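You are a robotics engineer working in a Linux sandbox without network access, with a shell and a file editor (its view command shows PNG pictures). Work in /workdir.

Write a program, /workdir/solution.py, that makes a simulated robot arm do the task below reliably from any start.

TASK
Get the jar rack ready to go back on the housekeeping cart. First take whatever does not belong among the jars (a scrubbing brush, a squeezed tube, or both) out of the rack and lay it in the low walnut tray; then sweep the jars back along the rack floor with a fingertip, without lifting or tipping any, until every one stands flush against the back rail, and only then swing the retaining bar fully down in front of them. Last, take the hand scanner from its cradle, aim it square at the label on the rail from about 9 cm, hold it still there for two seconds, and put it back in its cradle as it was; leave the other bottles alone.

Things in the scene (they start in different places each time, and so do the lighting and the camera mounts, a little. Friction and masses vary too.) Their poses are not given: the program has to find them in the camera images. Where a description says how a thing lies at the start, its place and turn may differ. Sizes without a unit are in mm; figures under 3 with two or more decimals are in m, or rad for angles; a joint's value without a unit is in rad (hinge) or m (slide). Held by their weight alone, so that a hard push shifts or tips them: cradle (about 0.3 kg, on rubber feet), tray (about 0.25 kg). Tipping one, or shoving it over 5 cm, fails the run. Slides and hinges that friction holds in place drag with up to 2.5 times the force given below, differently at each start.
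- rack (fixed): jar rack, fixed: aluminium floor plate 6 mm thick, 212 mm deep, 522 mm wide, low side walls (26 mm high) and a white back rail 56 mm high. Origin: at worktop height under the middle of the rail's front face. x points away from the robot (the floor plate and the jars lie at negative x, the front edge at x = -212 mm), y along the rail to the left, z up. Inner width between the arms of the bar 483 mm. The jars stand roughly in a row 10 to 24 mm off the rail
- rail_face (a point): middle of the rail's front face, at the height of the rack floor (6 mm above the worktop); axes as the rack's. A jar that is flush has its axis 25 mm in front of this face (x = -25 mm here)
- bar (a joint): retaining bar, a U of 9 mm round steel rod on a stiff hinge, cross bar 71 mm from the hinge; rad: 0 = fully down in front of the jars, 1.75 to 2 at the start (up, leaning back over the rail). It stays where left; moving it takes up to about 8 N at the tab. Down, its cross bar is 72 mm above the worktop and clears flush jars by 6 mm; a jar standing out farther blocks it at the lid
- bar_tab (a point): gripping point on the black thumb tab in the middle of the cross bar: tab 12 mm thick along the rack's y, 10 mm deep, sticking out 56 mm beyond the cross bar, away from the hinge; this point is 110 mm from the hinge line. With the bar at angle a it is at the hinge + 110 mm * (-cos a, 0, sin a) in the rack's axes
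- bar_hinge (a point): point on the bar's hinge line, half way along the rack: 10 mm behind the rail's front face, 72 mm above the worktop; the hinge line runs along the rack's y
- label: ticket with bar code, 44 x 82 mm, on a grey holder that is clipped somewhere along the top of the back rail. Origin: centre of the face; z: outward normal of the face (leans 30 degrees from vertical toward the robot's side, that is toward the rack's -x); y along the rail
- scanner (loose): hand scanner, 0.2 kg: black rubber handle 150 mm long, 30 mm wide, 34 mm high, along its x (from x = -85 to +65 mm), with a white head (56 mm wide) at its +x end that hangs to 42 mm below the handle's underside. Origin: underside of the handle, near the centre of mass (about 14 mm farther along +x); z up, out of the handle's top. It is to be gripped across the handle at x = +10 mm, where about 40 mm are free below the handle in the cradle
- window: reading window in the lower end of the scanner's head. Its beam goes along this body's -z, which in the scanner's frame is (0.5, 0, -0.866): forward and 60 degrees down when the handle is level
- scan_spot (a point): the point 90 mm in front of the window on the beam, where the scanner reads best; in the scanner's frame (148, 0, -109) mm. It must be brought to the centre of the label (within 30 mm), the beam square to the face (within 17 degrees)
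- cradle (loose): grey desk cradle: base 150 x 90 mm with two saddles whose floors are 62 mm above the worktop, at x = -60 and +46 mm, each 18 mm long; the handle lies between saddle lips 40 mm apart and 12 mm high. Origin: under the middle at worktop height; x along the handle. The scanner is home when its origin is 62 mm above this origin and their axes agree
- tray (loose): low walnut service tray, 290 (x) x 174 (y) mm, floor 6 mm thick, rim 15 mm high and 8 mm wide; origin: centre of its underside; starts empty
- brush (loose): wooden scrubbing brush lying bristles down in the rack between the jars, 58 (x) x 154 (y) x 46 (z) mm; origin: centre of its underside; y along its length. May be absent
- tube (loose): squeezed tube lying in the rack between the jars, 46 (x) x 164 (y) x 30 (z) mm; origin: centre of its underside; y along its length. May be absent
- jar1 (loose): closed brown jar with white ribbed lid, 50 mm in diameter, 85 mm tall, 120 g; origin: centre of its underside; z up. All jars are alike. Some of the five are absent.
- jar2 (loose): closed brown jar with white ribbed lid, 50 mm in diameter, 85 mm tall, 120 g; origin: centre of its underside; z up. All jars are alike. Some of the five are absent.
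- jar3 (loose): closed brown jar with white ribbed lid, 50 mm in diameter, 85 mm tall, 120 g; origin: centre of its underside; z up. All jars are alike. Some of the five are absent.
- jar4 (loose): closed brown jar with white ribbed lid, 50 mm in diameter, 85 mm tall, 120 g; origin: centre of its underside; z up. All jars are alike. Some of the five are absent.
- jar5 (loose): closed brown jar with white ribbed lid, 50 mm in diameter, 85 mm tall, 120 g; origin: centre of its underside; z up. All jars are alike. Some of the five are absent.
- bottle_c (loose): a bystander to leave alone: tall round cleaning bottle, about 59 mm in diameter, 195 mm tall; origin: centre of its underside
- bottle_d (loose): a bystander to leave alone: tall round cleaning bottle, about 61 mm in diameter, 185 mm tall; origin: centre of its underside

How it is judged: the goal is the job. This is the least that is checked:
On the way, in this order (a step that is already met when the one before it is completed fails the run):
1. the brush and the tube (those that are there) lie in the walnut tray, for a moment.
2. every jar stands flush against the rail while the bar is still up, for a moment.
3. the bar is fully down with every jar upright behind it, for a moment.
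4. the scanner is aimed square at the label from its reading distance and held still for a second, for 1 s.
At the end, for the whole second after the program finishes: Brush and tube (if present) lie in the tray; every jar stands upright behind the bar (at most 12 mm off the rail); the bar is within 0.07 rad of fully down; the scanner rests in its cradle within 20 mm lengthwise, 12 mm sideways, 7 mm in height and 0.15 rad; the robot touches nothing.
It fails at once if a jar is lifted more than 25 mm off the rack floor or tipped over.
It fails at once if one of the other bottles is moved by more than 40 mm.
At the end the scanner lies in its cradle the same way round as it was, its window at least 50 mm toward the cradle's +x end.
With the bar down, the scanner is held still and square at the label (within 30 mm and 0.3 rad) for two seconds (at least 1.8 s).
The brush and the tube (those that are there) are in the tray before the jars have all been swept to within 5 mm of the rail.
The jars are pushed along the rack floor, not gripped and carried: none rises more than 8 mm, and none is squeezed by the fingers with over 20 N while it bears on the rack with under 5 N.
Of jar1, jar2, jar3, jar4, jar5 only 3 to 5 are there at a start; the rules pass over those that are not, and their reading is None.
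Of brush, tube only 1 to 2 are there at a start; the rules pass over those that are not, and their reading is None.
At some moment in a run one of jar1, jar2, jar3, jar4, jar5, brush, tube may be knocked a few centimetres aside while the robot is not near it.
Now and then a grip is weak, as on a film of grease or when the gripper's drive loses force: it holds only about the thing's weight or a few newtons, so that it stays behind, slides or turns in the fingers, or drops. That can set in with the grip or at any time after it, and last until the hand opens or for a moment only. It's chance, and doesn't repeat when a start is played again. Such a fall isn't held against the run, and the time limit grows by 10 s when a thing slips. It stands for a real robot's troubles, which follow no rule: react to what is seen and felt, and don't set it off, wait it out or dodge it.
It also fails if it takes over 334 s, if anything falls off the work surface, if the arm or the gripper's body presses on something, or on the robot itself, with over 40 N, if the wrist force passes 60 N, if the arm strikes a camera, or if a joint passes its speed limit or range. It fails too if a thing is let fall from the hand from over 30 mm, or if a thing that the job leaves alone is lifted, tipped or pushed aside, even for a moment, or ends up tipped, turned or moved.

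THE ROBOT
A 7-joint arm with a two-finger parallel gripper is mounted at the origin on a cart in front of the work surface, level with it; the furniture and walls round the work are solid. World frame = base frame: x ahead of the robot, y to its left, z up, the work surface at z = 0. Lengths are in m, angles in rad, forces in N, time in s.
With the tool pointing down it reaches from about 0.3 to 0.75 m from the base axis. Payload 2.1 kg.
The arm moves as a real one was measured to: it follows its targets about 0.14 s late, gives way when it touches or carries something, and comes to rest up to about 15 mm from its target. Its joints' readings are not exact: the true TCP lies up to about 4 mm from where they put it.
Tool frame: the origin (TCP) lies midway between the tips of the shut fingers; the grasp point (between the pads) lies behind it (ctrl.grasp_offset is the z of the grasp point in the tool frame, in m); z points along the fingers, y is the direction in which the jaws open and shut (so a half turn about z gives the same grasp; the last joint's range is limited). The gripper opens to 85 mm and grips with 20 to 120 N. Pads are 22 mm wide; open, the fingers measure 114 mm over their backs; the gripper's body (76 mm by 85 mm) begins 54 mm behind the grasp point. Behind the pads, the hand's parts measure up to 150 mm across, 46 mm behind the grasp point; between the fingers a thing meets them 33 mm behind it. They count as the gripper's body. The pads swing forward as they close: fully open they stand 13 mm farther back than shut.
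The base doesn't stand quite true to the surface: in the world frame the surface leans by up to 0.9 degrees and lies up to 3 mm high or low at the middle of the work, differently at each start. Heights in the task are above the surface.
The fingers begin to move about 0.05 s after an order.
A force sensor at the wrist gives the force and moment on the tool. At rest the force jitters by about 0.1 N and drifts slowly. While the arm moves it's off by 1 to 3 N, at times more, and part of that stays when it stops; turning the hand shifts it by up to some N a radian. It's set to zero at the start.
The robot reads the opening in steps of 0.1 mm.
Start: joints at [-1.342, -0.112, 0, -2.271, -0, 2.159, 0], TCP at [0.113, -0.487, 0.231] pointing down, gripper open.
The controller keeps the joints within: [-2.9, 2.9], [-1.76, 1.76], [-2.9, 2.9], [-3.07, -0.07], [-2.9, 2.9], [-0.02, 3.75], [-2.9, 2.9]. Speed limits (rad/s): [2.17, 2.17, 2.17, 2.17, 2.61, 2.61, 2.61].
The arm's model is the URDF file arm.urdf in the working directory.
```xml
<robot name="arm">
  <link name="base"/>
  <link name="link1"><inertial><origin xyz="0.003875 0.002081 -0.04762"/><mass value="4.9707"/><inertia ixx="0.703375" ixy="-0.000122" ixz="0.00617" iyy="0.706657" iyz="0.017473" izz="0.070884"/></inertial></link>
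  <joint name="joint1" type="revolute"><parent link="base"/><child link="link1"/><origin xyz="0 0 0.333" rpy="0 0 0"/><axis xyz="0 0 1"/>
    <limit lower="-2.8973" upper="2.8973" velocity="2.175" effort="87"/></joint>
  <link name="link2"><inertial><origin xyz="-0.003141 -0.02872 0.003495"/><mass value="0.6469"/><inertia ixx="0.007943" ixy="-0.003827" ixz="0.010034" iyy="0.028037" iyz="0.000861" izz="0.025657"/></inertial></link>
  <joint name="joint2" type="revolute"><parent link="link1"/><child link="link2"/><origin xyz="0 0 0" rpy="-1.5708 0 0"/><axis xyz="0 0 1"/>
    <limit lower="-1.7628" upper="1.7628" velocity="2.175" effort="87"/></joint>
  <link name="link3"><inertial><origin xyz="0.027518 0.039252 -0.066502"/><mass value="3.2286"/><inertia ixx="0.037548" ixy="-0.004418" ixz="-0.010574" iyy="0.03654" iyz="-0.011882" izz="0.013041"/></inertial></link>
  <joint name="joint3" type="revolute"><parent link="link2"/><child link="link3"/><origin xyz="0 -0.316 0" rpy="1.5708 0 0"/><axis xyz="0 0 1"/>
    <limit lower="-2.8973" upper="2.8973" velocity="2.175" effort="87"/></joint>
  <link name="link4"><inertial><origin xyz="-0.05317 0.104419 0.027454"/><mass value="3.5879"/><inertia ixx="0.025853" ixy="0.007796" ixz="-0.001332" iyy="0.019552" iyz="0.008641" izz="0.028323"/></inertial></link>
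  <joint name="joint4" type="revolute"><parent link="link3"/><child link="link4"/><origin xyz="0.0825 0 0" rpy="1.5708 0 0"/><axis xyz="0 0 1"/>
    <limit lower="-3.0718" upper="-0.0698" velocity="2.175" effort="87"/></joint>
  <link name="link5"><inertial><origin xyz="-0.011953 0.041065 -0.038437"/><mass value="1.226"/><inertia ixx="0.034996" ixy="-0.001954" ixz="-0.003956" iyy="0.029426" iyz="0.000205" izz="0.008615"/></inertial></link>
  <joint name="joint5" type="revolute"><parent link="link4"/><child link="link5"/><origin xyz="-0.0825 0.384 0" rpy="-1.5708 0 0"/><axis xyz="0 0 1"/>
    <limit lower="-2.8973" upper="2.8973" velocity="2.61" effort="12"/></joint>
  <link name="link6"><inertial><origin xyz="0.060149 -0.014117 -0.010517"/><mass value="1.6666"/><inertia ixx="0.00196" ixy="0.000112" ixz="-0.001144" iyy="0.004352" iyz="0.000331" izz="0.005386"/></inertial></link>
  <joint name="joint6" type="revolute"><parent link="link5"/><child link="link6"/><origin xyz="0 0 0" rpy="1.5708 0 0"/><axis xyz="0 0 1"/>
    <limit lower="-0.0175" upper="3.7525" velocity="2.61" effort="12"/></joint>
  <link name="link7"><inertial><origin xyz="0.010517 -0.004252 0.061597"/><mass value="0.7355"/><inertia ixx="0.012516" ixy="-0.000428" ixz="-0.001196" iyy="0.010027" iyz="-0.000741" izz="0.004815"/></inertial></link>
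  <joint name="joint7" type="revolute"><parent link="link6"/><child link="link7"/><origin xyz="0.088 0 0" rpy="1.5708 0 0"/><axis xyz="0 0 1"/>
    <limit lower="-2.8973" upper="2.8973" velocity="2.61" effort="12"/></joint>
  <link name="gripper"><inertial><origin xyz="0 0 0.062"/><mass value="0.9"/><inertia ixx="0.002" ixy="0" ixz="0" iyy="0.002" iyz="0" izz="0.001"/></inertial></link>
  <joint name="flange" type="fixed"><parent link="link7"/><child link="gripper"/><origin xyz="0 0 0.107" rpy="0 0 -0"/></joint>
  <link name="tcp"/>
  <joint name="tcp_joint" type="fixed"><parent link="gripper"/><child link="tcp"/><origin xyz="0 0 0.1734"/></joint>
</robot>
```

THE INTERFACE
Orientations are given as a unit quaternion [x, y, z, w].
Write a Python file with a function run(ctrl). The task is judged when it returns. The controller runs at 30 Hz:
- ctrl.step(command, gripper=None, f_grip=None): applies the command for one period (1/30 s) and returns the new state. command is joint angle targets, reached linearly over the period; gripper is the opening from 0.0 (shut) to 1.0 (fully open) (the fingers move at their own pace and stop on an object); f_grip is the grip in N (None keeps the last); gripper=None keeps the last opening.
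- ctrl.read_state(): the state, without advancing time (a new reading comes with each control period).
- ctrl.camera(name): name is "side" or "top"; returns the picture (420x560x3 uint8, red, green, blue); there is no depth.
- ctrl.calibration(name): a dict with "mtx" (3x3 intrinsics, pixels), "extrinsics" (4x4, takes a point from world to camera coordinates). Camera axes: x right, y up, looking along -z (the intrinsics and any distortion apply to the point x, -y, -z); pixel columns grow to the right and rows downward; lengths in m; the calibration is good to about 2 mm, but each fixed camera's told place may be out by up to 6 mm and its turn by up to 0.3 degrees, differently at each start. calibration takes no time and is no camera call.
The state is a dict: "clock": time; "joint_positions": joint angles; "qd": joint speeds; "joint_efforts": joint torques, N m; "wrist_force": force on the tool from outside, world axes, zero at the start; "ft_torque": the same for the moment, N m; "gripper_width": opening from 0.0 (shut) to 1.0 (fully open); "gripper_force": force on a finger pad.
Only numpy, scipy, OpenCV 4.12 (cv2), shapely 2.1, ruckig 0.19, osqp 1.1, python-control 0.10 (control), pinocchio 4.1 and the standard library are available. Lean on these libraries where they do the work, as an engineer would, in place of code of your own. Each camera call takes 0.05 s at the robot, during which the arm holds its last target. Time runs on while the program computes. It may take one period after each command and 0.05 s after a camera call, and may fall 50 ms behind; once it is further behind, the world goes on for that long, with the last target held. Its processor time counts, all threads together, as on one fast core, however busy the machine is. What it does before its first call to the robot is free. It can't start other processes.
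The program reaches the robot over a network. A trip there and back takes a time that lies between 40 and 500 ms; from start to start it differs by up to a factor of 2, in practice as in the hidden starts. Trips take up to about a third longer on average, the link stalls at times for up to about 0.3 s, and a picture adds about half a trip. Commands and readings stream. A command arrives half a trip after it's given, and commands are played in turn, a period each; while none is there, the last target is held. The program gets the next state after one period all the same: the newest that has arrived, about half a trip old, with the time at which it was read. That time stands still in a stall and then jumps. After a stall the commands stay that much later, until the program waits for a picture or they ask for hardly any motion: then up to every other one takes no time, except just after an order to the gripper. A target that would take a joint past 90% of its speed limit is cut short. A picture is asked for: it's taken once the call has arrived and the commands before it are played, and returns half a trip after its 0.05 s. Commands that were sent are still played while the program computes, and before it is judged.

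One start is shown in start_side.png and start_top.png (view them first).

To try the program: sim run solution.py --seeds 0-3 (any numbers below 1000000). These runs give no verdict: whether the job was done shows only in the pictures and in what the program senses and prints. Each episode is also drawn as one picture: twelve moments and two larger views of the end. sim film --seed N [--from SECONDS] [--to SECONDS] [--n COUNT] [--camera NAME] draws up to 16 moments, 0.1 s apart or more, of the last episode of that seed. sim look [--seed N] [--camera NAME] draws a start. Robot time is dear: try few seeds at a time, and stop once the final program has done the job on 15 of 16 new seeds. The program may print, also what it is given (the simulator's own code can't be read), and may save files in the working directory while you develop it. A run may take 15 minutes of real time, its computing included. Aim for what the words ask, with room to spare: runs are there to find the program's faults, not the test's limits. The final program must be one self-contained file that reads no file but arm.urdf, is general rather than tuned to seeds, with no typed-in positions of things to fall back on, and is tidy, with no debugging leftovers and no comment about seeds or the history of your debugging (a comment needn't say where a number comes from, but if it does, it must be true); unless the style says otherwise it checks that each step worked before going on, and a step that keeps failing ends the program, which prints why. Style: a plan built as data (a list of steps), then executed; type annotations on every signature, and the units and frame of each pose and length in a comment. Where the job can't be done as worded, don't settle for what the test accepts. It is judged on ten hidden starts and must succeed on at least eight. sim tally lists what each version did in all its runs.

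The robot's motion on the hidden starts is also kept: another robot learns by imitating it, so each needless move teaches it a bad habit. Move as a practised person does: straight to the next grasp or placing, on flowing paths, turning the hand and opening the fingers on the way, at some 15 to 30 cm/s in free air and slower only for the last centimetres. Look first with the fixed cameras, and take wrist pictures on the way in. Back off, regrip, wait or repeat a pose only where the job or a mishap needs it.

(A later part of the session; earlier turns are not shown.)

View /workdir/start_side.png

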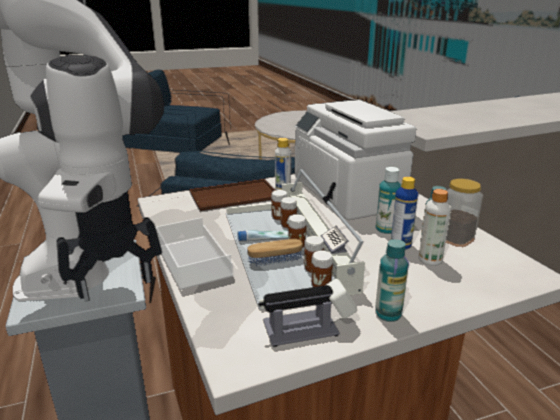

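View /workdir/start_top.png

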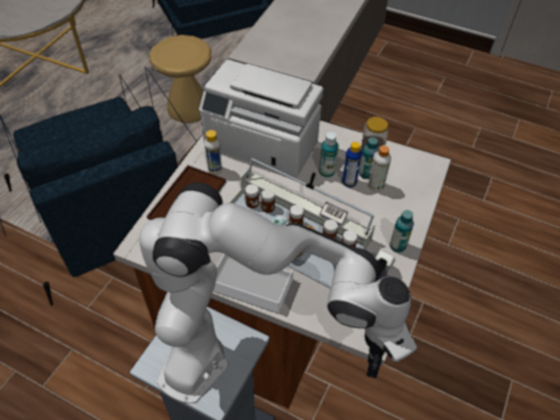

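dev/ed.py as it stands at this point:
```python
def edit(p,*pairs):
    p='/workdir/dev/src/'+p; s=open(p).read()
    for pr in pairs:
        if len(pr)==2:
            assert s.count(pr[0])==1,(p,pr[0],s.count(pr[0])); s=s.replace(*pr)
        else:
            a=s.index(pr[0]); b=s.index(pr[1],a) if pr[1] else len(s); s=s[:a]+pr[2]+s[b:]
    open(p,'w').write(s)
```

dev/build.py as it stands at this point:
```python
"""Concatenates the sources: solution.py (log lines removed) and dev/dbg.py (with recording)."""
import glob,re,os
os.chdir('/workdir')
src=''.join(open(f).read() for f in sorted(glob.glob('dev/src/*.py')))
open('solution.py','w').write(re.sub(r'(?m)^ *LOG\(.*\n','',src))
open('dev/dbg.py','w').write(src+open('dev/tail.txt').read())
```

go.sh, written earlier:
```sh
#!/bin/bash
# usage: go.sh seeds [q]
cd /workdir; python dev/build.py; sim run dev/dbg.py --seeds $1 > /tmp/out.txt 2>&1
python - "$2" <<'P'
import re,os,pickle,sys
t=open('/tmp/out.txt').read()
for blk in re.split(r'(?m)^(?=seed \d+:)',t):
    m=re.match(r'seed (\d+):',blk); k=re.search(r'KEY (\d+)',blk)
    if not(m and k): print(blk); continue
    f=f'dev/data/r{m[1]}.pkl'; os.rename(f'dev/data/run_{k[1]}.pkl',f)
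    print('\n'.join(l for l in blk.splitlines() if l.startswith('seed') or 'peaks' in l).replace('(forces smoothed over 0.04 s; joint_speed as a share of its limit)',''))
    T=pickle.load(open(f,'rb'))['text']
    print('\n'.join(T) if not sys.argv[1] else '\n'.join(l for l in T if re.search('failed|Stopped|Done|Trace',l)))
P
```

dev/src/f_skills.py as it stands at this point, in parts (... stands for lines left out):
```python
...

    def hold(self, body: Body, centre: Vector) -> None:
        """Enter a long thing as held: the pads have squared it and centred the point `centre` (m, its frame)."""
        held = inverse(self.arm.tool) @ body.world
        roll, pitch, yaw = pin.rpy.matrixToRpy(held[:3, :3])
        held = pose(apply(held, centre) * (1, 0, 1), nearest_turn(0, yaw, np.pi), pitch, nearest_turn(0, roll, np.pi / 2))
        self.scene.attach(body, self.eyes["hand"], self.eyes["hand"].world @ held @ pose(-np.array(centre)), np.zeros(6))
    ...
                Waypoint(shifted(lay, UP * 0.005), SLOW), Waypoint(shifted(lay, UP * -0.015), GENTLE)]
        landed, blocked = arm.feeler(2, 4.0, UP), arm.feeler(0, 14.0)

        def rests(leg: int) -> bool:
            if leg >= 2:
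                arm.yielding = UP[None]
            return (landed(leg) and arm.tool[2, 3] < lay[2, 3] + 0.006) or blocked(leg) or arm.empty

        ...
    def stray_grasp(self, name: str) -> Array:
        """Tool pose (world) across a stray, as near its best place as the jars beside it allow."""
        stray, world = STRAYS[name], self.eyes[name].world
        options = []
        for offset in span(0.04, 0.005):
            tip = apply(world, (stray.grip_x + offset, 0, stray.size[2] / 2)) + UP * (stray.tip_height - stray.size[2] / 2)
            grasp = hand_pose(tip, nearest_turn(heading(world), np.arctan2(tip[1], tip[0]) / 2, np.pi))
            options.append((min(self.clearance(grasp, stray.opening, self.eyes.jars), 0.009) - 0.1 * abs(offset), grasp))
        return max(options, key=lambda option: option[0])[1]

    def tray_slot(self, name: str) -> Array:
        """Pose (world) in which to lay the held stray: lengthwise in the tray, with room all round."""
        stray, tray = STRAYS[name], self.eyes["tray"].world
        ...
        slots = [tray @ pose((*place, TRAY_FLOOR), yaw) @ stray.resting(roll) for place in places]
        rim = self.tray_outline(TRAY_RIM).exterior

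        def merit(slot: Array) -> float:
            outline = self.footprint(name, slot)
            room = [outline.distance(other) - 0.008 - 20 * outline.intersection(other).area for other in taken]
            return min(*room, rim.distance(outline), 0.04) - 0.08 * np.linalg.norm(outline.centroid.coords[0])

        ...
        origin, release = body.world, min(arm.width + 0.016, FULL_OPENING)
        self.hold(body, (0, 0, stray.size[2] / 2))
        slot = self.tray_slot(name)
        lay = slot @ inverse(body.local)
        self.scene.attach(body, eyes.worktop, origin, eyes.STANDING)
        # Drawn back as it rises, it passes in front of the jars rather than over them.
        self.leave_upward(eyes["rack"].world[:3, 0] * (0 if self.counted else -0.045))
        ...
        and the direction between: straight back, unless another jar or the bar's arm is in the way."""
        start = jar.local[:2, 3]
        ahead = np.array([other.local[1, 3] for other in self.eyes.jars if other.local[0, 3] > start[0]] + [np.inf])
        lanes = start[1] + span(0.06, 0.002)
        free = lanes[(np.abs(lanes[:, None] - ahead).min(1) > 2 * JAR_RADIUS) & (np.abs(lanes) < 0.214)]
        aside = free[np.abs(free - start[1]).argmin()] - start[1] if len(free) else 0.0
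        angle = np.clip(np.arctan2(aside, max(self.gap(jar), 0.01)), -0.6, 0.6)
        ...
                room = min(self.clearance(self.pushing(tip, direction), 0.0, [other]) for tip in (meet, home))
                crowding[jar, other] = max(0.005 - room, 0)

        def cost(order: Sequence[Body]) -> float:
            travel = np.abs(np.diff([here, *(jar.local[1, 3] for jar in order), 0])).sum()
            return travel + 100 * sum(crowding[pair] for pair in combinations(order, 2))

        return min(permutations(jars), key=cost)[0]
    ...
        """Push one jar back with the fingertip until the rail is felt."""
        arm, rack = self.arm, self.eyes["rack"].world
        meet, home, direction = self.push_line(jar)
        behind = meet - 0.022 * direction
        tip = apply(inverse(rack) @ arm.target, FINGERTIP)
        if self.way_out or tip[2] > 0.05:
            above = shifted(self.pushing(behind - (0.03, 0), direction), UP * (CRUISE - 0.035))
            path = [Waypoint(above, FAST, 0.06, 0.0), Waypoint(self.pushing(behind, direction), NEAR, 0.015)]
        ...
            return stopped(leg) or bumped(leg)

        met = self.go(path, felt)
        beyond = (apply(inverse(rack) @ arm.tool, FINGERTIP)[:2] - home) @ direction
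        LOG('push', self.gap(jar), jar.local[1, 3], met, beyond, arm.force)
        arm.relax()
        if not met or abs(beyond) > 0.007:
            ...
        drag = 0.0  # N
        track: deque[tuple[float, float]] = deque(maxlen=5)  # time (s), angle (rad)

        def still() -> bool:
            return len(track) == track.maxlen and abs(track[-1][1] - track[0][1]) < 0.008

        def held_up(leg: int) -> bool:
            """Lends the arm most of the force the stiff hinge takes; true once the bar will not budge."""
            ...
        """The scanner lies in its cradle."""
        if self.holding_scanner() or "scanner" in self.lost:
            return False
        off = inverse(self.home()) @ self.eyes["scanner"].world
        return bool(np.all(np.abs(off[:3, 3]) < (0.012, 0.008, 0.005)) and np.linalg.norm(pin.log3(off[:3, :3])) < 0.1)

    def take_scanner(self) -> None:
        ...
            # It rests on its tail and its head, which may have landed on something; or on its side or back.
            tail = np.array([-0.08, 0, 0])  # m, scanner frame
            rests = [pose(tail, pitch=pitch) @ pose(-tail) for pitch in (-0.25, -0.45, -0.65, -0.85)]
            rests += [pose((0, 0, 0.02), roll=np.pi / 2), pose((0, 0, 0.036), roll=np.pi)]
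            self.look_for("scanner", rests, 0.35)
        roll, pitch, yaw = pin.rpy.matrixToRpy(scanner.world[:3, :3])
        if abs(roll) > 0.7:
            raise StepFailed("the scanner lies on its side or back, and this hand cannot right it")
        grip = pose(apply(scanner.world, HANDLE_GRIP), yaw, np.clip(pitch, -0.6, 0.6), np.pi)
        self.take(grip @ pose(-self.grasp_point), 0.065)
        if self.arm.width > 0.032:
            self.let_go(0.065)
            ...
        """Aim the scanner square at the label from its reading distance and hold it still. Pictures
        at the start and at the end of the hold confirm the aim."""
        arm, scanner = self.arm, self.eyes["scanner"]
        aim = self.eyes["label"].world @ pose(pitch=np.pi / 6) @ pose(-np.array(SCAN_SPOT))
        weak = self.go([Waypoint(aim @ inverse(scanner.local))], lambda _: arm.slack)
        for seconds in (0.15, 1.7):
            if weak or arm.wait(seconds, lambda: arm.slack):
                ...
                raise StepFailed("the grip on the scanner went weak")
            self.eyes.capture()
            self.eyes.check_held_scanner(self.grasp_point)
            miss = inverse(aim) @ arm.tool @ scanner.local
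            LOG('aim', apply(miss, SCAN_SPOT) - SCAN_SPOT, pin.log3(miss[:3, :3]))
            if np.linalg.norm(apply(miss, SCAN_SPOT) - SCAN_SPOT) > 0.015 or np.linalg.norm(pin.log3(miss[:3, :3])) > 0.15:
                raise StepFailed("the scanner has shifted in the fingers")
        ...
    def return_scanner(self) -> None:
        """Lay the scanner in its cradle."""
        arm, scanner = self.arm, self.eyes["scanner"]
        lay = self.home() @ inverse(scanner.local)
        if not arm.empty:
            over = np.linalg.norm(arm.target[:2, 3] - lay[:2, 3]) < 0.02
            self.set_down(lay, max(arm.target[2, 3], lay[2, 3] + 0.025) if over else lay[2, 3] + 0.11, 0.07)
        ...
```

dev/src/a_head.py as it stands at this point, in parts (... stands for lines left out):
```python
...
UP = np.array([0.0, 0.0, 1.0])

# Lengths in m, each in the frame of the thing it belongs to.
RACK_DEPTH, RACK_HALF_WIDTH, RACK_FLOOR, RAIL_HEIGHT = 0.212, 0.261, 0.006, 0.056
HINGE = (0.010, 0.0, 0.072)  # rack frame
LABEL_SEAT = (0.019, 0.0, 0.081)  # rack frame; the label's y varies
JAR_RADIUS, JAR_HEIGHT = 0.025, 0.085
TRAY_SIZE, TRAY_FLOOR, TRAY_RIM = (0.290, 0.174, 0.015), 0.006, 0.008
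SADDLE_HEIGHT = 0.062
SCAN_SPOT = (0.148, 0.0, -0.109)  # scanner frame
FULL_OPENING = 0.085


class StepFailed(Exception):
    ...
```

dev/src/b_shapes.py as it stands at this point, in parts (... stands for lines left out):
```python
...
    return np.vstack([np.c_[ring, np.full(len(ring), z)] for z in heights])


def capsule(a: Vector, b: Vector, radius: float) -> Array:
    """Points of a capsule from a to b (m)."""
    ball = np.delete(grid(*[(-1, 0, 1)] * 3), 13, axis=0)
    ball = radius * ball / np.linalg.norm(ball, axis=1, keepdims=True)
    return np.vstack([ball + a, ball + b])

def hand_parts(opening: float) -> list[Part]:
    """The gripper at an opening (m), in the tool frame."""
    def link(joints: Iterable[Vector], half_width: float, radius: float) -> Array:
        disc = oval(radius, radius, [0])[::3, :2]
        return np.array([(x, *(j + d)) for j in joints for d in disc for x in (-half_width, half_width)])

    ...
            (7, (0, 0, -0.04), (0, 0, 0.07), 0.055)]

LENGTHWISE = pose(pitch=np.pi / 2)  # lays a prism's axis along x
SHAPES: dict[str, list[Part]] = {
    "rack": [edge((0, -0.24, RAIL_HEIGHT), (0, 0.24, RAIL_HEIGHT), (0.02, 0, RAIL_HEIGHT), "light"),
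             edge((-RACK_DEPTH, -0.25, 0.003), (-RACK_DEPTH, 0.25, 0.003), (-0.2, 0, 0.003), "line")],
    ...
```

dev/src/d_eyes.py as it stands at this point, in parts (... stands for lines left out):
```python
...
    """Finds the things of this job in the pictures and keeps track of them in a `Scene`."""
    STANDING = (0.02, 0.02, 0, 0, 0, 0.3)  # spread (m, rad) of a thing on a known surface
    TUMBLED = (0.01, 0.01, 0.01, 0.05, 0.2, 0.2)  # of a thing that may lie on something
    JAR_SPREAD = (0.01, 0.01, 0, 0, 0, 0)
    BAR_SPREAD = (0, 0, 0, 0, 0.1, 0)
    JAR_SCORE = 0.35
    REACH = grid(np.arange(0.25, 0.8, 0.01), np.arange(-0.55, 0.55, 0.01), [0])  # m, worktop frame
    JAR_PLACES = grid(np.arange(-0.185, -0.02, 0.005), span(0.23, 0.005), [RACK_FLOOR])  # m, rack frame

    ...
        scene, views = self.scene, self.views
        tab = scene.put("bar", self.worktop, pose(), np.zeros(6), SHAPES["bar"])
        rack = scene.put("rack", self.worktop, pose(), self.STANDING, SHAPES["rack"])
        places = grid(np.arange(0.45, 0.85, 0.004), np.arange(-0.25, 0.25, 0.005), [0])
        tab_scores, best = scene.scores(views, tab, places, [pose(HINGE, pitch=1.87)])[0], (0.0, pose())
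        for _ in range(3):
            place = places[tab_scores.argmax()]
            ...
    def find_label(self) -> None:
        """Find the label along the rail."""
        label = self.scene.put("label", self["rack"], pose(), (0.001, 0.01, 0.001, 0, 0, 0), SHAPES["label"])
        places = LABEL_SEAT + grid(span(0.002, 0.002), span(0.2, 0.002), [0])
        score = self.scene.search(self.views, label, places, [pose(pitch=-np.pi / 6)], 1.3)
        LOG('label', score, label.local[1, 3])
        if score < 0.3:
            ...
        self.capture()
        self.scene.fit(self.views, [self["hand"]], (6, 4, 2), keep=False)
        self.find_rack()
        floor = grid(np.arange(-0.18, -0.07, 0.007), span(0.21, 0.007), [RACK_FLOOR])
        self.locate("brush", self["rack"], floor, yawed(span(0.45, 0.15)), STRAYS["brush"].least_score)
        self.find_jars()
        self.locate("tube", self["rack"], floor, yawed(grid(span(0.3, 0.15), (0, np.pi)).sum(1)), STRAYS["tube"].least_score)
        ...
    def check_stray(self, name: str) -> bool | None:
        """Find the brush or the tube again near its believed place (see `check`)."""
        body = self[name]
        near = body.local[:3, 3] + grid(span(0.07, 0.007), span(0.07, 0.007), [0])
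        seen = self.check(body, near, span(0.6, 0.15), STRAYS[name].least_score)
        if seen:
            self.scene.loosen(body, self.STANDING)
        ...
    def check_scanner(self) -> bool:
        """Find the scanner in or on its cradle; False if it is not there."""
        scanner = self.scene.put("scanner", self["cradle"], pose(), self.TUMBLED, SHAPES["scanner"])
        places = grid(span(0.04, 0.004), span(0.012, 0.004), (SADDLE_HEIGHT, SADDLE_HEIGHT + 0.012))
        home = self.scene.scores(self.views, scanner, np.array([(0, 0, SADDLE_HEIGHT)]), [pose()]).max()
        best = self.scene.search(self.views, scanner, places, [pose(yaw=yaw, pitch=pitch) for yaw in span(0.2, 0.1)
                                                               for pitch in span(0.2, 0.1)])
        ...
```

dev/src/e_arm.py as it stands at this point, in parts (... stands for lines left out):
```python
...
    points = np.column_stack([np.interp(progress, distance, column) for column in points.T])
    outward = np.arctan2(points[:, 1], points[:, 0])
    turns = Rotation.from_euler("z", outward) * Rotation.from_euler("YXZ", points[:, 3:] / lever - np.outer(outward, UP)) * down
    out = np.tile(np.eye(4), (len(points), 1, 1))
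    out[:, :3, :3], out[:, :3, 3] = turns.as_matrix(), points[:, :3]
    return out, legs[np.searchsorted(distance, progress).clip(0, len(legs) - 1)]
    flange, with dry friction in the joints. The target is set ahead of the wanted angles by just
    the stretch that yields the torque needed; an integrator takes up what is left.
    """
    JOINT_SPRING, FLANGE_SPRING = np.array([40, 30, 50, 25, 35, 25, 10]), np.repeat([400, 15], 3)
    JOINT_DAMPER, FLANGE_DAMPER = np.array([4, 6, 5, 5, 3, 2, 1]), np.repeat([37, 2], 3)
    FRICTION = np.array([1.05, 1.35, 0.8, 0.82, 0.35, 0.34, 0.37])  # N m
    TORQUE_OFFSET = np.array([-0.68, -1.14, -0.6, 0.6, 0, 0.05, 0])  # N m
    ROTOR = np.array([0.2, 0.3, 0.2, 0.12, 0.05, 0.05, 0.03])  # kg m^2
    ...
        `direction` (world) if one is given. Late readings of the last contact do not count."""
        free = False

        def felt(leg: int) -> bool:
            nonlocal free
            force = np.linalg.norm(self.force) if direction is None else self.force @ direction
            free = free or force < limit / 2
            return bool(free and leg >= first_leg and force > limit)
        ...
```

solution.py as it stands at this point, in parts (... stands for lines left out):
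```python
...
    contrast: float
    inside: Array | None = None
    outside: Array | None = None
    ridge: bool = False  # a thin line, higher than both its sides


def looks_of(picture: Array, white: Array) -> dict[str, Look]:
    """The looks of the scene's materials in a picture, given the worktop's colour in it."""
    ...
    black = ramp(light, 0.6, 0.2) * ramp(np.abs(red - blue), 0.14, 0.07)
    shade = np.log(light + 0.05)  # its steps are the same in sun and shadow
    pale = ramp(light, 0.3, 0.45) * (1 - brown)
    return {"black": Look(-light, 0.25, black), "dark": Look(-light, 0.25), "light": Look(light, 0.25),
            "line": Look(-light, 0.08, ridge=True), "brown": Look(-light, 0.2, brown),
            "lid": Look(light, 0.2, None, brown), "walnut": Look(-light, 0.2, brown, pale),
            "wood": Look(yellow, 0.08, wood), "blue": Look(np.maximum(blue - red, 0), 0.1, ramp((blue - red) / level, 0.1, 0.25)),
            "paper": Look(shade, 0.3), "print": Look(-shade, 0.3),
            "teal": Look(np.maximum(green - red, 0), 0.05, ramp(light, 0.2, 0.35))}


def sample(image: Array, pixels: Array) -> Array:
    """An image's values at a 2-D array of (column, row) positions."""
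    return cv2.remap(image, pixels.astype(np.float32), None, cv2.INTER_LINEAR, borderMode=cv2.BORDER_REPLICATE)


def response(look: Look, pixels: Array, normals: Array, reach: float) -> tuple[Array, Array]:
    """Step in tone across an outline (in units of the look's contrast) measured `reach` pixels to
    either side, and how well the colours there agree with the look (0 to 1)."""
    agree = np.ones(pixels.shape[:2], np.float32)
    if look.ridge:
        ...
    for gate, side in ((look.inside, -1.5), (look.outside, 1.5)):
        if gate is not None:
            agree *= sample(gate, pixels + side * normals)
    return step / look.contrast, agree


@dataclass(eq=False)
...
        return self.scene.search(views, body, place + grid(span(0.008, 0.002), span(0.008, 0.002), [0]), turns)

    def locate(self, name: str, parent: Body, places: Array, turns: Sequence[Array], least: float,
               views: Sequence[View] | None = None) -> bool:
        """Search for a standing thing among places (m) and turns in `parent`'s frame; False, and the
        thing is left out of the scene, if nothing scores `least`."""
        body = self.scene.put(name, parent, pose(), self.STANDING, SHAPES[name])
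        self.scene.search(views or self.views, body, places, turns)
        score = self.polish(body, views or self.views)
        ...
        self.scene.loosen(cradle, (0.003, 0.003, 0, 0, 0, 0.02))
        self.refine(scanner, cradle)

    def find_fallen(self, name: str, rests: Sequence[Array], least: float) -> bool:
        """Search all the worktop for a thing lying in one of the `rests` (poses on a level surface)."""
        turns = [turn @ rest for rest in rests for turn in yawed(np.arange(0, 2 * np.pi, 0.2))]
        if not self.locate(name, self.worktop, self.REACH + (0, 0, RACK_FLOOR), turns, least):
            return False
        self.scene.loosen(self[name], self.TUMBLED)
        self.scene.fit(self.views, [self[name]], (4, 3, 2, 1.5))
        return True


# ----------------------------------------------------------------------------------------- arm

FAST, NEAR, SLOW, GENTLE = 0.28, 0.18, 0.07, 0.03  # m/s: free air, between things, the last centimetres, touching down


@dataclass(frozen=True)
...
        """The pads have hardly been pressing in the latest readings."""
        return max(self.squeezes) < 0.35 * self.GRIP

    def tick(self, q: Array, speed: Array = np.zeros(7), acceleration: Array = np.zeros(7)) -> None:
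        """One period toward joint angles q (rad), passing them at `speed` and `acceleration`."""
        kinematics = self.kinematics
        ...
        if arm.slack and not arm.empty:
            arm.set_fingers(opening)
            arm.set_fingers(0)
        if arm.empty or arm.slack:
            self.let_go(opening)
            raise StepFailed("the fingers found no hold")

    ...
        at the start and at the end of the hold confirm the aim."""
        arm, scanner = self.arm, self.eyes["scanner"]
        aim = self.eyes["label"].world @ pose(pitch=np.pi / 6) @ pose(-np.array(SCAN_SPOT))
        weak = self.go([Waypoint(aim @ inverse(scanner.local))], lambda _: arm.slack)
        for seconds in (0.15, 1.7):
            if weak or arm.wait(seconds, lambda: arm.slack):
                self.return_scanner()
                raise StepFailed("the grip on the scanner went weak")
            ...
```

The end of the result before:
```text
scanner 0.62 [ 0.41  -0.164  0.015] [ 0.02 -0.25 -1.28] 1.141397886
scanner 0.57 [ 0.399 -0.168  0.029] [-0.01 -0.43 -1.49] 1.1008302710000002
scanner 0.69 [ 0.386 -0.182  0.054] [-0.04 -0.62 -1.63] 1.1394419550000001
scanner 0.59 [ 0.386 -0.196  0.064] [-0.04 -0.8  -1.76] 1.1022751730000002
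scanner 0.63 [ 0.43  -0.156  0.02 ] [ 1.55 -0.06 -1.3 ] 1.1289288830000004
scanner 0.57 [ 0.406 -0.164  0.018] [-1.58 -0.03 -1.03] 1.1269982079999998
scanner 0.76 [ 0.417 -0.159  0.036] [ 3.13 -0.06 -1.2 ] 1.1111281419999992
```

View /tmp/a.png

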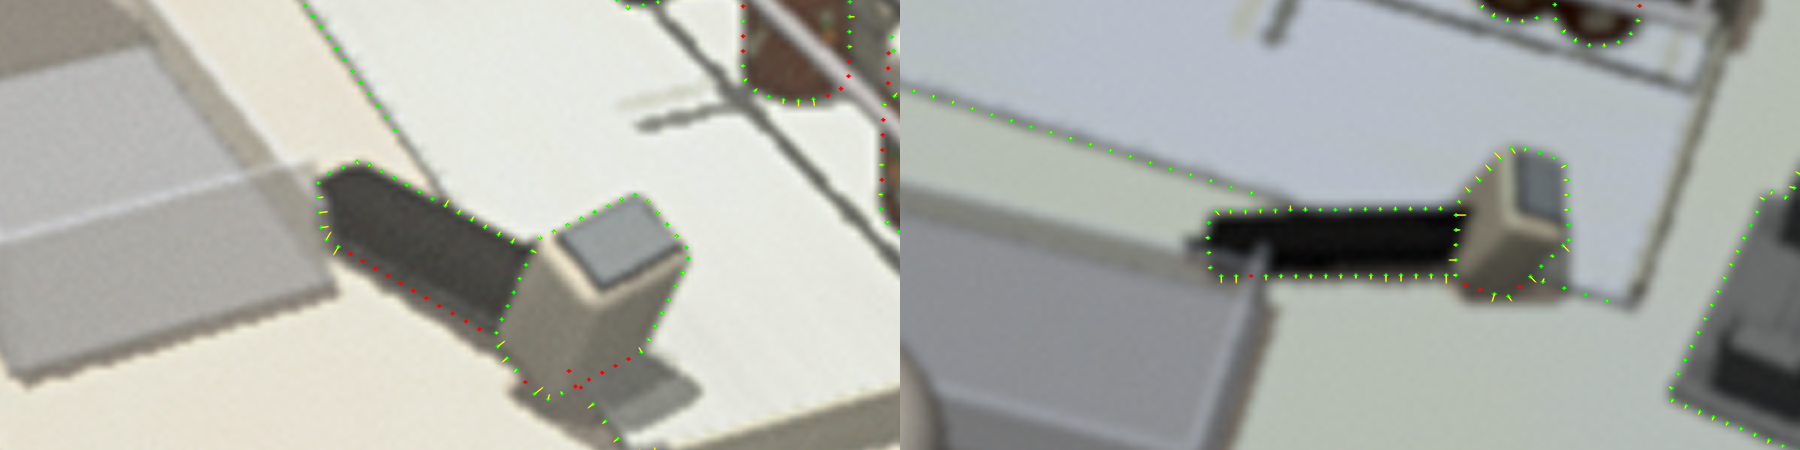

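```bash
cd /workdir/dev; python - <<'E'
from ed import edit
edit('c_vision.py',
("""    ridge: bool = False  # a thin line, higher than both its sides
""","""    ridge: bool = False  # a thin line, higher than both its sides
    two_way: bool = False  # the tone may as well be lower inside
"""),
("""    return {"black": Look(-light""","def sample(",
'''    return {"black": Look(-light, 0.25, black),
            "dark": Look(-light, 0.25),
            "light": Look(light, 0.25),
            "line": Look(-light, 0.08, ridge=True),
            "any": Look(shade, 0.3, two_way=True),
            "paper": Look(shade, 0.3),
            "print": Look(-shade, 0.3),
            "brown": Look(-light, 0.2, brown),
            "lid": Look(light, 0.2, None, brown),
            "walnut": Look(-light, 0.2, brown, pale),
            "wood": Look(yellow, 0.08, wood),
            "blue": Look(np.maximum(blue - red, 0), 0.1, ramp((blue - red) / level, 0.1, 0.25)),
            "teal": Look(np.maximum(green - red, 0), 0.05, ramp(light, 0.2, 0.35))}


'''),
("    return step / look.contrast, agree\n","    return (np.abs(step) if look.two_way else step) / look.contrast, agree\n"))
edit('d_eyes.py',
("""               views: Sequence[View] | None = None) -> bool:""","""               views: Sequence[View] = (), parts: Sequence[Part] = ()) -> bool:"""),
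("self.STANDING, SHAPES[name])","self.STANDING, parts or SHAPES[name])"),
("    def find_fallen(",None,
'''    def find_fallen(self, name: str, rests: Sequence[Array], least: float) -> bool:
        """Search all the worktop for a thing lying in one of the `rests` (poses on a level surface).
        Its faint parts are looked for too, as they tell which way up it lies."""
        turns = [turn @ rest for rest in rests for turn in yawed(np.arange(0, 2 * np.pi, 0.2))]
        parts = [replace(part, look=part.look or "any") for part in SHAPES[name]]
        if not self.locate(name, self.worktop, self.REACH + (0, 0, RACK_FLOOR), turns, least, parts=parts):
            return False
        self.scene.loosen(self[name], self.TUMBLED)
        self.scene.fit(self.views, [self[name]], (4, 3, 2, 1.5))
        self[name].parts = SHAPES[name]
        return True


'''))
edit('f_skills.py',
("""            rests += [pose((0, 0, 0.02), roll=np.pi / 2), pose((0, 0, 0.036), roll=np.pi)]
""","""            rests += [pose(UP * 0.02, roll=roll) for roll in (-np.pi / 2, np.pi / 2)] + [pose(UP * 0.036, roll=np.pi)]
"""),
("""        weak = self.go([Waypoint(aim @ inverse(scanner.local))], lambda _: arm.slack)
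""","""        weak = self.go([Waypoint(aim @ inverse(scanner.local))], lambda _: not arm.gripping)
"""),
("arm.wait(seconds, lambda: arm.slack)","arm.wait(seconds, lambda: not arm.gripping)"),
("        if arm.empty or arm.slack:\n","        if not arm.gripping:\n"))
edit('e_arm.py',
("""    def tick(self""","""    @property
    def gripping(self) -> bool:
        \"\"\"The pads press on something.\"\"\"
        return not (self.empty or self.slack)

    def tick(self"""))
E
cd ..; python dev/build.py; cat > dev/lint.py <<'E'
import ast,re,collections
s=open('/workdir/solution.py').read(); t=ast.parse(s)
words=collections.Counter(re.findall(r'\w+',s))
for n in ast.walk(t):
    if isinstance(n,(ast.FunctionDef,ast.ClassDef)):
        if words[n.name]==1 and not n.name.startswith('__'): print('unused def',n.name)
    if isinstance(n,ast.FunctionDef):
        if n.returns is None or any(a.annotation is None and a.arg!='self' for a in n.args.args): print('no annotation',n.name)
        if not ast.get_docstring(n): print('no doc',n.name,n.lineno)
        st={x.id for x in ast.walk(n) if isinstance(x,ast.Name) and isinstance(x.ctx,ast.Store)}|{a.arg for a in n.args.args}; ld={x.id for x in ast.walk(n) if isinstance(x,ast.Name) and isinstance(x.ctx,ast.Load)}
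        if st-ld-{'_','self'}: print('unused local',n.name,st-ld)
    if isinstance(n,ast.Name) and isinstance(n.ctx,ast.Store) and words[n.id]==1: print('unused',n.id)
    if isinstance(n,ast.Attribute) and isinstance(n.ctx,ast.Store) and words[n.attr]==1: print('unused attr',n.attr)
    if isinstance(n,ast.alias) and words[n.asname or n.name]==1: print('unused import',n.name)
for i,l in enumerate(s.splitlines(),1):
    if len(l)>120: print(i,len(l),l)
E
python dev/lint.py
```

```text
unused def run
unused import annotations
no doc __init__ 116
no doc link 197
no doc __init__ 399
no doc __init__ 560
no doc __getitem__ 576
no doc __init__ 849
no doc __init__ 1030
unused RACK_HALF_WIDTH
no doc felt 993
no doc rests 1091
no doc merit 1203
no doc cost 1281
no doc felt 1307
no doc still 1387
447 122             order = np.array([0, 1]) if part.edge else cv2.convexHull(pixels.astype(np.float32), returnPoints=False)[:, 0]
467 124     def scores(self, views: Sequence[View], body: Body, places: Array, turns: Sequence[Array], reach: float = 2.0) -> Array:
488 124     def search(self, views: Sequence[View], body: Body, places: Array, turns: Sequence[Array], reach: float = 2.0) -> float:
529 123     def fit(self, views: Sequence[View], wanted: Sequence[Body], reaches: Vector = (3, 2, 1.5), keep: bool = True) -> None:
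678 126         if not self.locate("scanner", self.worktop, self.REACH + (0, 0, SADDLE_HEIGHT), yawed(span(0.45, 0.15)), 0.25, views):
692 125         self.locate("tube", self["rack"], floor, yawed(grid(span(0.3, 0.15), (0, np.pi)).sum(1)), STRAYS["tube"].least_score)
819 123     square = np.minimum(np.minimum([w.speed for w in waypoints], top_speed)[legs] ** 2, 1.2 * acceleration / (bend + 1e-6))
822 127     square = np.minimum(np.minimum.accumulate(square - room) + room, np.minimum.accumulate((square + room)[::-1])[::-1] - room)
825 125     progress = gaussian_filter1d(np.interp(np.arange(-2 * DT, times[-1] + 4 * DT, DT), times, distance), 1.3, mode="nearest")
828 128     turns = Rotation.from_euler("z", outward) * Rotation.from_euler("YXZ", points[:, 3:] / lever - np.outer(outward, UP)) * down
907 124         self.trim = (self.trim * (1 - 0.3 * DT) + 1.2 * DT * spring @ error).clip(-1.5 * self.FRICTION, 1.5 * self.FRICTION)
1080 122         held = pose(apply(held, centre) * (1, 0, 1), nearest_turn(0, yaw, np.pi), pitch, nearest_turn(0, roll, np.pi / 2))
1081 121         self.scene.attach(body, self.eyes["hand"], self.eyes["hand"].world @ held @ pose(-np.array(centre)), np.zeros(6))
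1184 123             tip = apply(world, (stray.grip_x + offset, 0, stray.size[2] / 2)) + UP * (stray.tip_height - stray.size[2] / 2)
1186 121             options.append((min(self.clearance(grasp, stray.opening, self.eyes.jars), 0.009) - 0.1 * abs(offset), grasp))
1477 123             if np.linalg.norm(apply(miss, SCAN_SPOT) - SCAN_SPOT) > 0.015 or np.linalg.norm(pin.log3(miss[:3, :3])) > 0.15:
1514 126         *(Step(f"lay the {name} in the tray", partial(robot.stow, name), partial(robot.in_tray, name), 6) for name in STRAYS),
```

```bash
cd /workdir/dev; python - <<'E'
from ed import edit
edit('a_head.py',("RACK_DEPTH, RACK_HALF_WIDTH, RACK_FLOOR, RAIL_HEIGHT = 0.212, 0.261, 0.006, 0.056","RACK_DEPTH, RACK_FLOOR, RAIL_HEIGHT = 0.212, 0.006, 0.056"),
("SADDLE_HEIGHT = 0.062\n","SADDLE_HEIGHT = 0.062  # cradle frame\n"),("FULL_OPENING = 0.085\n","FULL_OPENING = 0.085  # between the pads\n"))
edit('b_shapes.py',
("""radius: float) -> Array:
        disc""","""radius: float) -> Array:
        \"\"\"Points of a flat link between pivots at (y, z) (m, tool frame).\"\"\"
        disc"""),
("SHAPES: dict[str, list[Part]] = {","SHAPES: dict[str, list[Part]] = {  # m, each in its thing's frame"))
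edit('c_vision.py',
("""            order = np.array([0, 1]) if part.edge else cv2.convexHull(pixels.astype(np.float32), returnPoints=False)[:, 0]
            order = order if part.edge else np.r_[order, order[0]]
""","""            hull = cv2.convexHull(pixels.astype(np.float32), returnPoints=False)[:, 0]
            order = np.array([0, 1]) if part.edge else np.r_[hull, hull[0]]
"""),
("def scores(self, views: Sequence[View], body: Body, places: Array, turns: Sequence[Array], reach: float = 2.0) -> Array:",
 "def scores(self, views: Sequence[View], body: Body, places: Array, turns: Sequence[Array],\n               reach: float = 2.0) -> Array:"),
("def search(self, views: Sequence[View], body: Body, places: Array, turns: Sequence[Array], reach: float = 2.0) -> float:",
 "def search(self, views: Sequence[View], body: Body, places: Array, turns: Sequence[Array],\n               reach: float = 2.0) -> float:"),
("reaches: Vector = (3, 2, 1.5), keep: bool = True) -> None:","reaches: Vector = (3, 2, 1.5),\n            keep: bool = True) -> None:"))
edit('d_eyes.py',
("""        if not self.locate("scanner", self.worktop, self.REACH + (0, 0, SADDLE_HEIGHT), yawed(span(0.45, 0.15)), 0.25, views):
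""","""        places = self.REACH + (0, 0, SADDLE_HEIGHT)  # m, worktop frame
        if not self.locate("scanner", self.worktop, places, yawed(span(0.45, 0.15)), 0.25, views):
"""),
("""        self.locate("tube", self["rack"], floor, yawed(grid(span(0.3, 0.15), (0, np.pi)).sum(1)), STRAYS["tube"].least_score)
""","""        either_way = yawed(grid(span(0.3, 0.15), (0, np.pi)).sum(1))
        self.locate("tube", self["rack"], floor, either_way, STRAYS["tube"].least_score)
"""),
("span(0.21, 0.007), [RACK_FLOOR])\n","span(0.21, 0.007), [RACK_FLOOR])  # m, rack frame\n"),
("np.arange(-0.25, 0.25, 0.005), [0])\n","np.arange(-0.25, 0.25, 0.005), [0])  # m, worktop frame\n"),
("span(0.2, 0.002), [0])\n","span(0.2, 0.002), [0])  # m, rack frame\n"),
("""        places = grid(span(0.04, 0.004), span(0.012, 0.004), (SADDLE_HEIGHT, SADDLE_HEIGHT + 0.012))
""","""        places = grid(span(0.04, 0.004), span(0.012, 0.004), (SADDLE_HEIGHT, SADDLE_HEIGHT + 0.012))  # m, cradle frame
"""),
("span(0.07, 0.007), [0])\n","span(0.07, 0.007), [0])  # m, its parent's frame\n"),
("    JAR_SCORE = 0.35\n","    JAR_SCORE = 0.35  # for a jar to count as seen\n"),
("    JAR_SPREAD = (0.01, 0.01, 0, 0, 0, 0)\n    BAR_SPREAD = (0, 0, 0, 0, 0.1, 0)\n","    JAR_SPREAD = (0.01, 0.01, 0, 0, 0, 0)  # of a jar on the rack floor\n    BAR_SPREAD = (0, 0, 0, 0, 0.1, 0)  # of the bar on its hinge\n"))
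edit('e_arm.py',
("    square = np.minimum(np.minimum([w","    out = np.tile",
'''    # The square of the speed is limited by each leg, by the bends, and by speeding up and slowing down.
    limit = np.minimum([w.speed for w in waypoints], top_speed)[legs]
    square = np.minimum(limit ** 2, 1.2 * acceleration / (bend + 1e-6))
    square[[0, -1]] = 0
    room = 2 * acceleration * distance
    square = np.minimum(np.minimum.accumulate(square - room) + room,
                        np.minimum.accumulate((square + room)[::-1])[::-1] - room)
    speed = np.sqrt(square.clip(1e-8))
    times = np.r_[0, np.cumsum(2 * np.diff(distance) / (speed[1:] + speed[:-1]))]
    progress = np.interp(np.arange(-2 * DT, times[-1] + 4 * DT, DT), times, distance)
    progress = gaussian_filter1d(progress, 1.3, mode="nearest")
    points = np.column_stack([np.interp(progress, distance, column) for column in points.T])
    outward = np.arctan2(points[:, 1], points[:, 0])
    attitudes = Rotation.from_euler("YXZ", points[:, 3:] / lever - np.outer(outward, UP))
    turns = Rotation.from_euler("z", outward) * attitudes * down
'''),
("""        self.trim = (self.trim * (1 - 0.3 * DT) + 1.2 * DT * spring @ error).clip(-1.5 * self.FRICTION, 1.5 * self.FRICTION)
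""","""        self.trim = self.trim * (1 - 0.3 * DT) + 1.2 * DT * spring @ error
        self.trim = self.trim.clip(-1.5 * self.FRICTION, 1.5 * self.FRICTION)
"""),
("    JOINT_SPRING, FLANGE_SPRING","    FRICTION =",
'''    JOINT_SPRING = np.array([40, 30, 50, 25, 35, 25, 10])  # N m/rad
    JOINT_DAMPER = np.array([4, 6, 5, 5, 3, 2, 1])  # N m s/rad
    FLANGE_SPRING = np.repeat([400, 15], 3)  # N/m, N m/rad
    FLANGE_DAMPER = np.repeat([37, 2], 3)  # N s/m, N m s/rad
'''),
("""        def felt(leg: int) -> bool:
""","""        def felt(leg: int) -> bool:
            \"\"\"The force has been low and is now over the limit.\"\"\"
"""))
edit('f_skills.py',
("""        held = pose(apply(held, centre) * (1, 0, 1), nearest_turn(0, yaw, np.pi), pitch, nearest_turn(0, roll, np.pi / 2))
        self.scene.attach(body, self.eyes["hand"], self.eyes["hand"].world @ held @ pose(-np.array(centre)), np.zeros(6))
""","""        yaw, roll = nearest_turn(0, yaw, np.pi), nearest_turn(0, roll, np.pi / 2)
        held = pose(apply(held, centre) * (1, 0, 1), yaw, pitch, roll) @ pose(-np.array(centre))
        self.scene.attach(body, self.eyes["hand"], self.eyes["hand"].world @ held, np.zeros(6))
"""),
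("""        held = inverse(self.arm.tool) @ body.world
""","""        held = inverse(self.arm.tool) @ body.world  # tool frame
"""),
("""        options = []
        for offset""","    def tray_slot",
'''        middle, options = stray.size[2] / 2, []
        for offset in span(0.04, 0.005):  # m, along its length
            tip = apply(world, (stray.grip_x + offset, 0, middle)) + UP * (stray.tip_height - middle)
            grasp = hand_pose(tip, nearest_turn(heading(world), np.arctan2(tip[1], tip[0]) / 2, np.pi))
            room = self.clearance(grasp, stray.opening, self.eyes.jars)
            options.append((min(room, 0.009) - 0.1 * abs(offset), grasp))
        return max(options, key=lambda option: option[0])[1]

'''),
("""            miss = inverse(aim) @ arm.tool @ scanner.local
""","""            miss = inverse(aim) @ arm.tool @ scanner.local  # the scanner's pose in the frame it should have
            off, askew = apply(miss, SCAN_SPOT) - SCAN_SPOT, pin.log3(miss[:3, :3])  # m, rad
"""),
("LOG('aim', apply(miss, SCAN_SPOT) - SCAN_SPOT, pin.log3(miss[:3, :3]))","LOG('aim', off, askew)"),
("if np.linalg.norm(apply(miss, SCAN_SPOT) - SCAN_SPOT) > 0.015 or np.linalg.norm(pin.log3(miss[:3, :3])) > 0.15:","if np.linalg.norm(off) > 0.015 or np.linalg.norm(askew) > 0.15:"),
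("@ pose(-np.array(SCAN_SPOT))\n","@ pose(-np.array(SCAN_SPOT))  # of the scanner, world\n"),
("        def rests(leg: int) -> bool:\n",'        def rests(leg: int) -> bool:\n            """Lets the arm give way upward near the end; true once the way down is over."""\n'),
("        def merit(slot: Array) -> float:\n",'        def merit(slot: Array) -> float:\n            """Least room (m) round a slot (world), less a little for being off the tray\'s middle."""\n'),
("        def cost(order: Sequence[Body]) -> float:\n",'        def cost(order: Sequence[Body]) -> float:\n            """Travel (m) along the rack, plus a heavy charge for brushing a jar."""\n'),
("        def felt(leg: int) -> bool:\n",'        def felt(leg: int) -> bool:\n            """Lets the arm give way along the push; true once the jar or the hand is stopped."""\n'),
("        def still() -> bool:\n",'        def still() -> bool:\n            """The bar has not turned in the latest readings."""\n'),
("        lay = slot @ inverse(body.local)\n","        lay = slot @ inverse(body.local)  # tool pose, world\n"),
("        lay = self.home() @ inverse(scanner.local)\n","        lay = self.home() @ inverse(scanner.local)  # tool pose, world\n"),
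("        behind = meet - 0.022 * direction\n        tip = apply(inverse(rack) @ arm.target, FINGERTIP)\n","        behind = meet - 0.022 * direction  # m, rack frame\n        tip = apply(inverse(rack) @ arm.target, FINGERTIP)  # m, rack frame\n"),
("[:2] - home) @ direction\n","[:2] - home) @ direction  # m, past the rail's place\n"),
("np.clip(pitch, -0.6, 0.6), np.pi)\n","np.clip(pitch, -0.6, 0.6), np.pi)  # of the pads, world\n"),
("""@ self.eyes["scanner"].world
        return bool""","""@ self.eyes["scanner"].world  # its pose in the frame it has at home
        return bool"""),
("        lanes = start[1] + span(0.06, 0.002)\n","        lanes = start[1] + span(0.06, 0.002)  # m, rack frame: y at which it could meet the rail\n"),
)
edit('g_plan.py',("partial(robot.in_tray, name), 6) for name in STRAYS),","partial(robot.in_tray, name), 6)\n          for name in STRAYS),"))
E
cd ..; python dev/build.py; python dev/lint.py; python dev/vis.py $(seq 0 23) | grep -v '^  ' | sed -E 's/\|jar [0-9.]+//g'
```

```bash
cd /workdir; echo "lay the brush:1.3" > dev/fault.txt; dev/go.sh 4; : > dev/fault.txt
```

```text
unused def run
unused import annotations
no doc __init__ 116
no doc __init__ 400
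no doc __init__ 564
no doc __getitem__ 580
no doc __init__ 862
no doc __init__ 1045
0 0.88 rack 0.81 0.55|brush 0.77|tube 0.66|tray 0.40|scanner 0.81
1 0.93 rack 0.58 0.60|rack 0.47 0.30|brush 0.82|tube 0.30|tray 0.41|scanner 0.89
2 0.82 rack 0.84 0.51|brush 0.69|tube 0.25|tray 0.52|scanner 0.89
3 0.81 rack 0.74 0.60|brush 0.71|tube 0.64|tray 0.32|scanner 0.80
4 0.8 rack 0.84 0.52|brush 0.81|tube 0.69|tray 0.41|scanner 0.77
5 0.84 rack 0.76 0.71|brush 0.73|tube 0.53|tray 0.35|scanner 0.78
6 0.78 rack 0.75 0.66|brush 0.77|tube 0.64|tray 0.41|scanner 0.91
7 0.75 rack 0.67 0.65|brush 0.72|tube 0.19|tray 0.33|scanner 0.79
8 0.75 rack 0.70 0.63|brush 0.75|tube 0.59|tray 0.56|scanner 0.68
9 0.83 rack 0.68 0.60|brush 0.12|tube 0.67|tray 0.41|scanner 0.65
10 0.8 rack 0.73 0.56|brush 0.81|tube 0.71|tray 0.41|scanner 0.56
11 0.8 rack 0.86 0.50|brush 0.75|tube 0.65|tray 0.41|scanner 0.59
12 0.83 rack 0.62 0.62|brush 0.69|tube 0.27|tray 0.38|scanner 0.90
13 0.75 rack 0.84 0.52|brush 0.85|tube 0.67|tray 0.37|scanner 0.92
14 0.79 rack 0.85 0.57|brush 0.72|tube 0.64|tray 0.41|scanner 0.95
15 0.81 rack 0.61 0.58|brush 0.69|tube 0.61|tray 0.40|scanner 0.84
16 0.76 rack 0.73 0.67|brush 0.11|tube 0.67|tray 0.40|scanner 0.91
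17 0.78 rack 0.80 0.71|brush 0.75|tube 0.28|tray 0.53|scanner 0.84
18 0.77 rack 0.82 0.67|brush 0.73|tube 0.26|tray 0.36|scanner 0.87
19 0.8 rack 0.82 0.65|brush 0.15|tube 0.60|tray 0.33|scanner 0.81
20 0.85 rack 0.65 0.56|brush 0.76|tube 0.34|tray 0.37|scanner 0.89
21 0.83 rack 0.79 0.58|brush 0.89|tube 0.22|tray 0.42|scanner 0.91
22 0.83 rack 0.65 0.57|brush 0.78|tube 0.65|tray 0.41|scanner 0.62
23 0.87 rack 0.76 0.41|brush 0.12|tube 0.65|tray 0.40|scanner 0.93
```

```text

seed 4: ran (40.53 s, 6.18 s of it while the program computed)
  peaks : {'wrist_N': 13.49, 'joint_speed': 0.36}
seed 4 drawn, picture: /workdir/pics/film_44_4.png
  0.0 s: find everything
        rack 0.843 0.518 | brush 0.810 | jar 0.783 | jar 0.728 | jar 0.655 | jar 0.633 | jar 0.237 | jar 0.233 | jar 0.203 | tube 0.692 | tray 0.413 | scanner 0.768
  0.0 s: lay the tube in the tray
        laid [0.0006 0.0012 0.001 ] [-0.4094 -1.7021  4.2557] 0.033 | check tube 0.524 0.000 | check brush 1.019 0.000 | check jar0 0.779 0.000 | check jar1 0.711 0.000 | check jar2 0.652 0.000 | check jar3 0.639 0.000
  9.8 s: lay the brush in the tray
        laid [ 0.0001  0.0016 -0.0326] [-0.2882 -0.2042 -0.4981] 0.000
 17.4 s: failed: the brush slipped from the fingers
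        check tube 0.443 0.440 | check brush 0.023 0.091 | check jar0 0.776 0.000 | check jar1 0.712 0.000 | check jar2 0.655 0.000 | check jar3 0.661 0.000 | bar 1.006 1.900
 18.3 s: lay the brush in the tray
        check jar0 0.776 0.000 | check jar1 0.714 0.000 | check jar2 0.658 0.000 | check jar3 0.653 0.000 | brush 0.464
 19.7 s: lay the brush in the tray
 25.6 s: failed: a finger landed on something
        check tube 0.446 0.448 | check brush 0.377 0.396 | check jar0 0.780 0.000 | check jar1 0.713 0.000 | check jar2 0.731 0.000 | check jar3 0.668 0.000 | bar 0.935 1.860
 26.6 s: lay the brush in the tray
 28.3 s: failed: a finger landed on something
        check tube 0.471 0.497 | check brush 0.177 0.313 | check jar0 0.776 0.000 | check jar1 0.712 0.000 | check jar2 0.734 0.000 | check jar3 0.675 0.000 | bar 0.934 1.860
 29.3 s: lay the brush in the tray
 32.9 s: failed: the fingers found no hold
        check tube 0.508 0.574 | check brush 0.403 0.419 | check jar0 0.776 0.000 | check jar1 0.717 0.000 | check jar2 0.734 0.000 | check jar3 0.507 0.000 | bar 0.935 1.860
 33.8 s: lay the brush in the tray
 37.5 s: failed: the fingers found no hold
        check tube 0.544 0.000 | check brush 0.390 0.405 | check jar0 0.777 0.000 | check jar1 0.714 0.000 | check jar2 0.734 0.000 | check jar3 0.525 0.000 | bar 0.936 1.860
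Stopped: could not lay the brush in the tray: the fingers found no hold.
end
```

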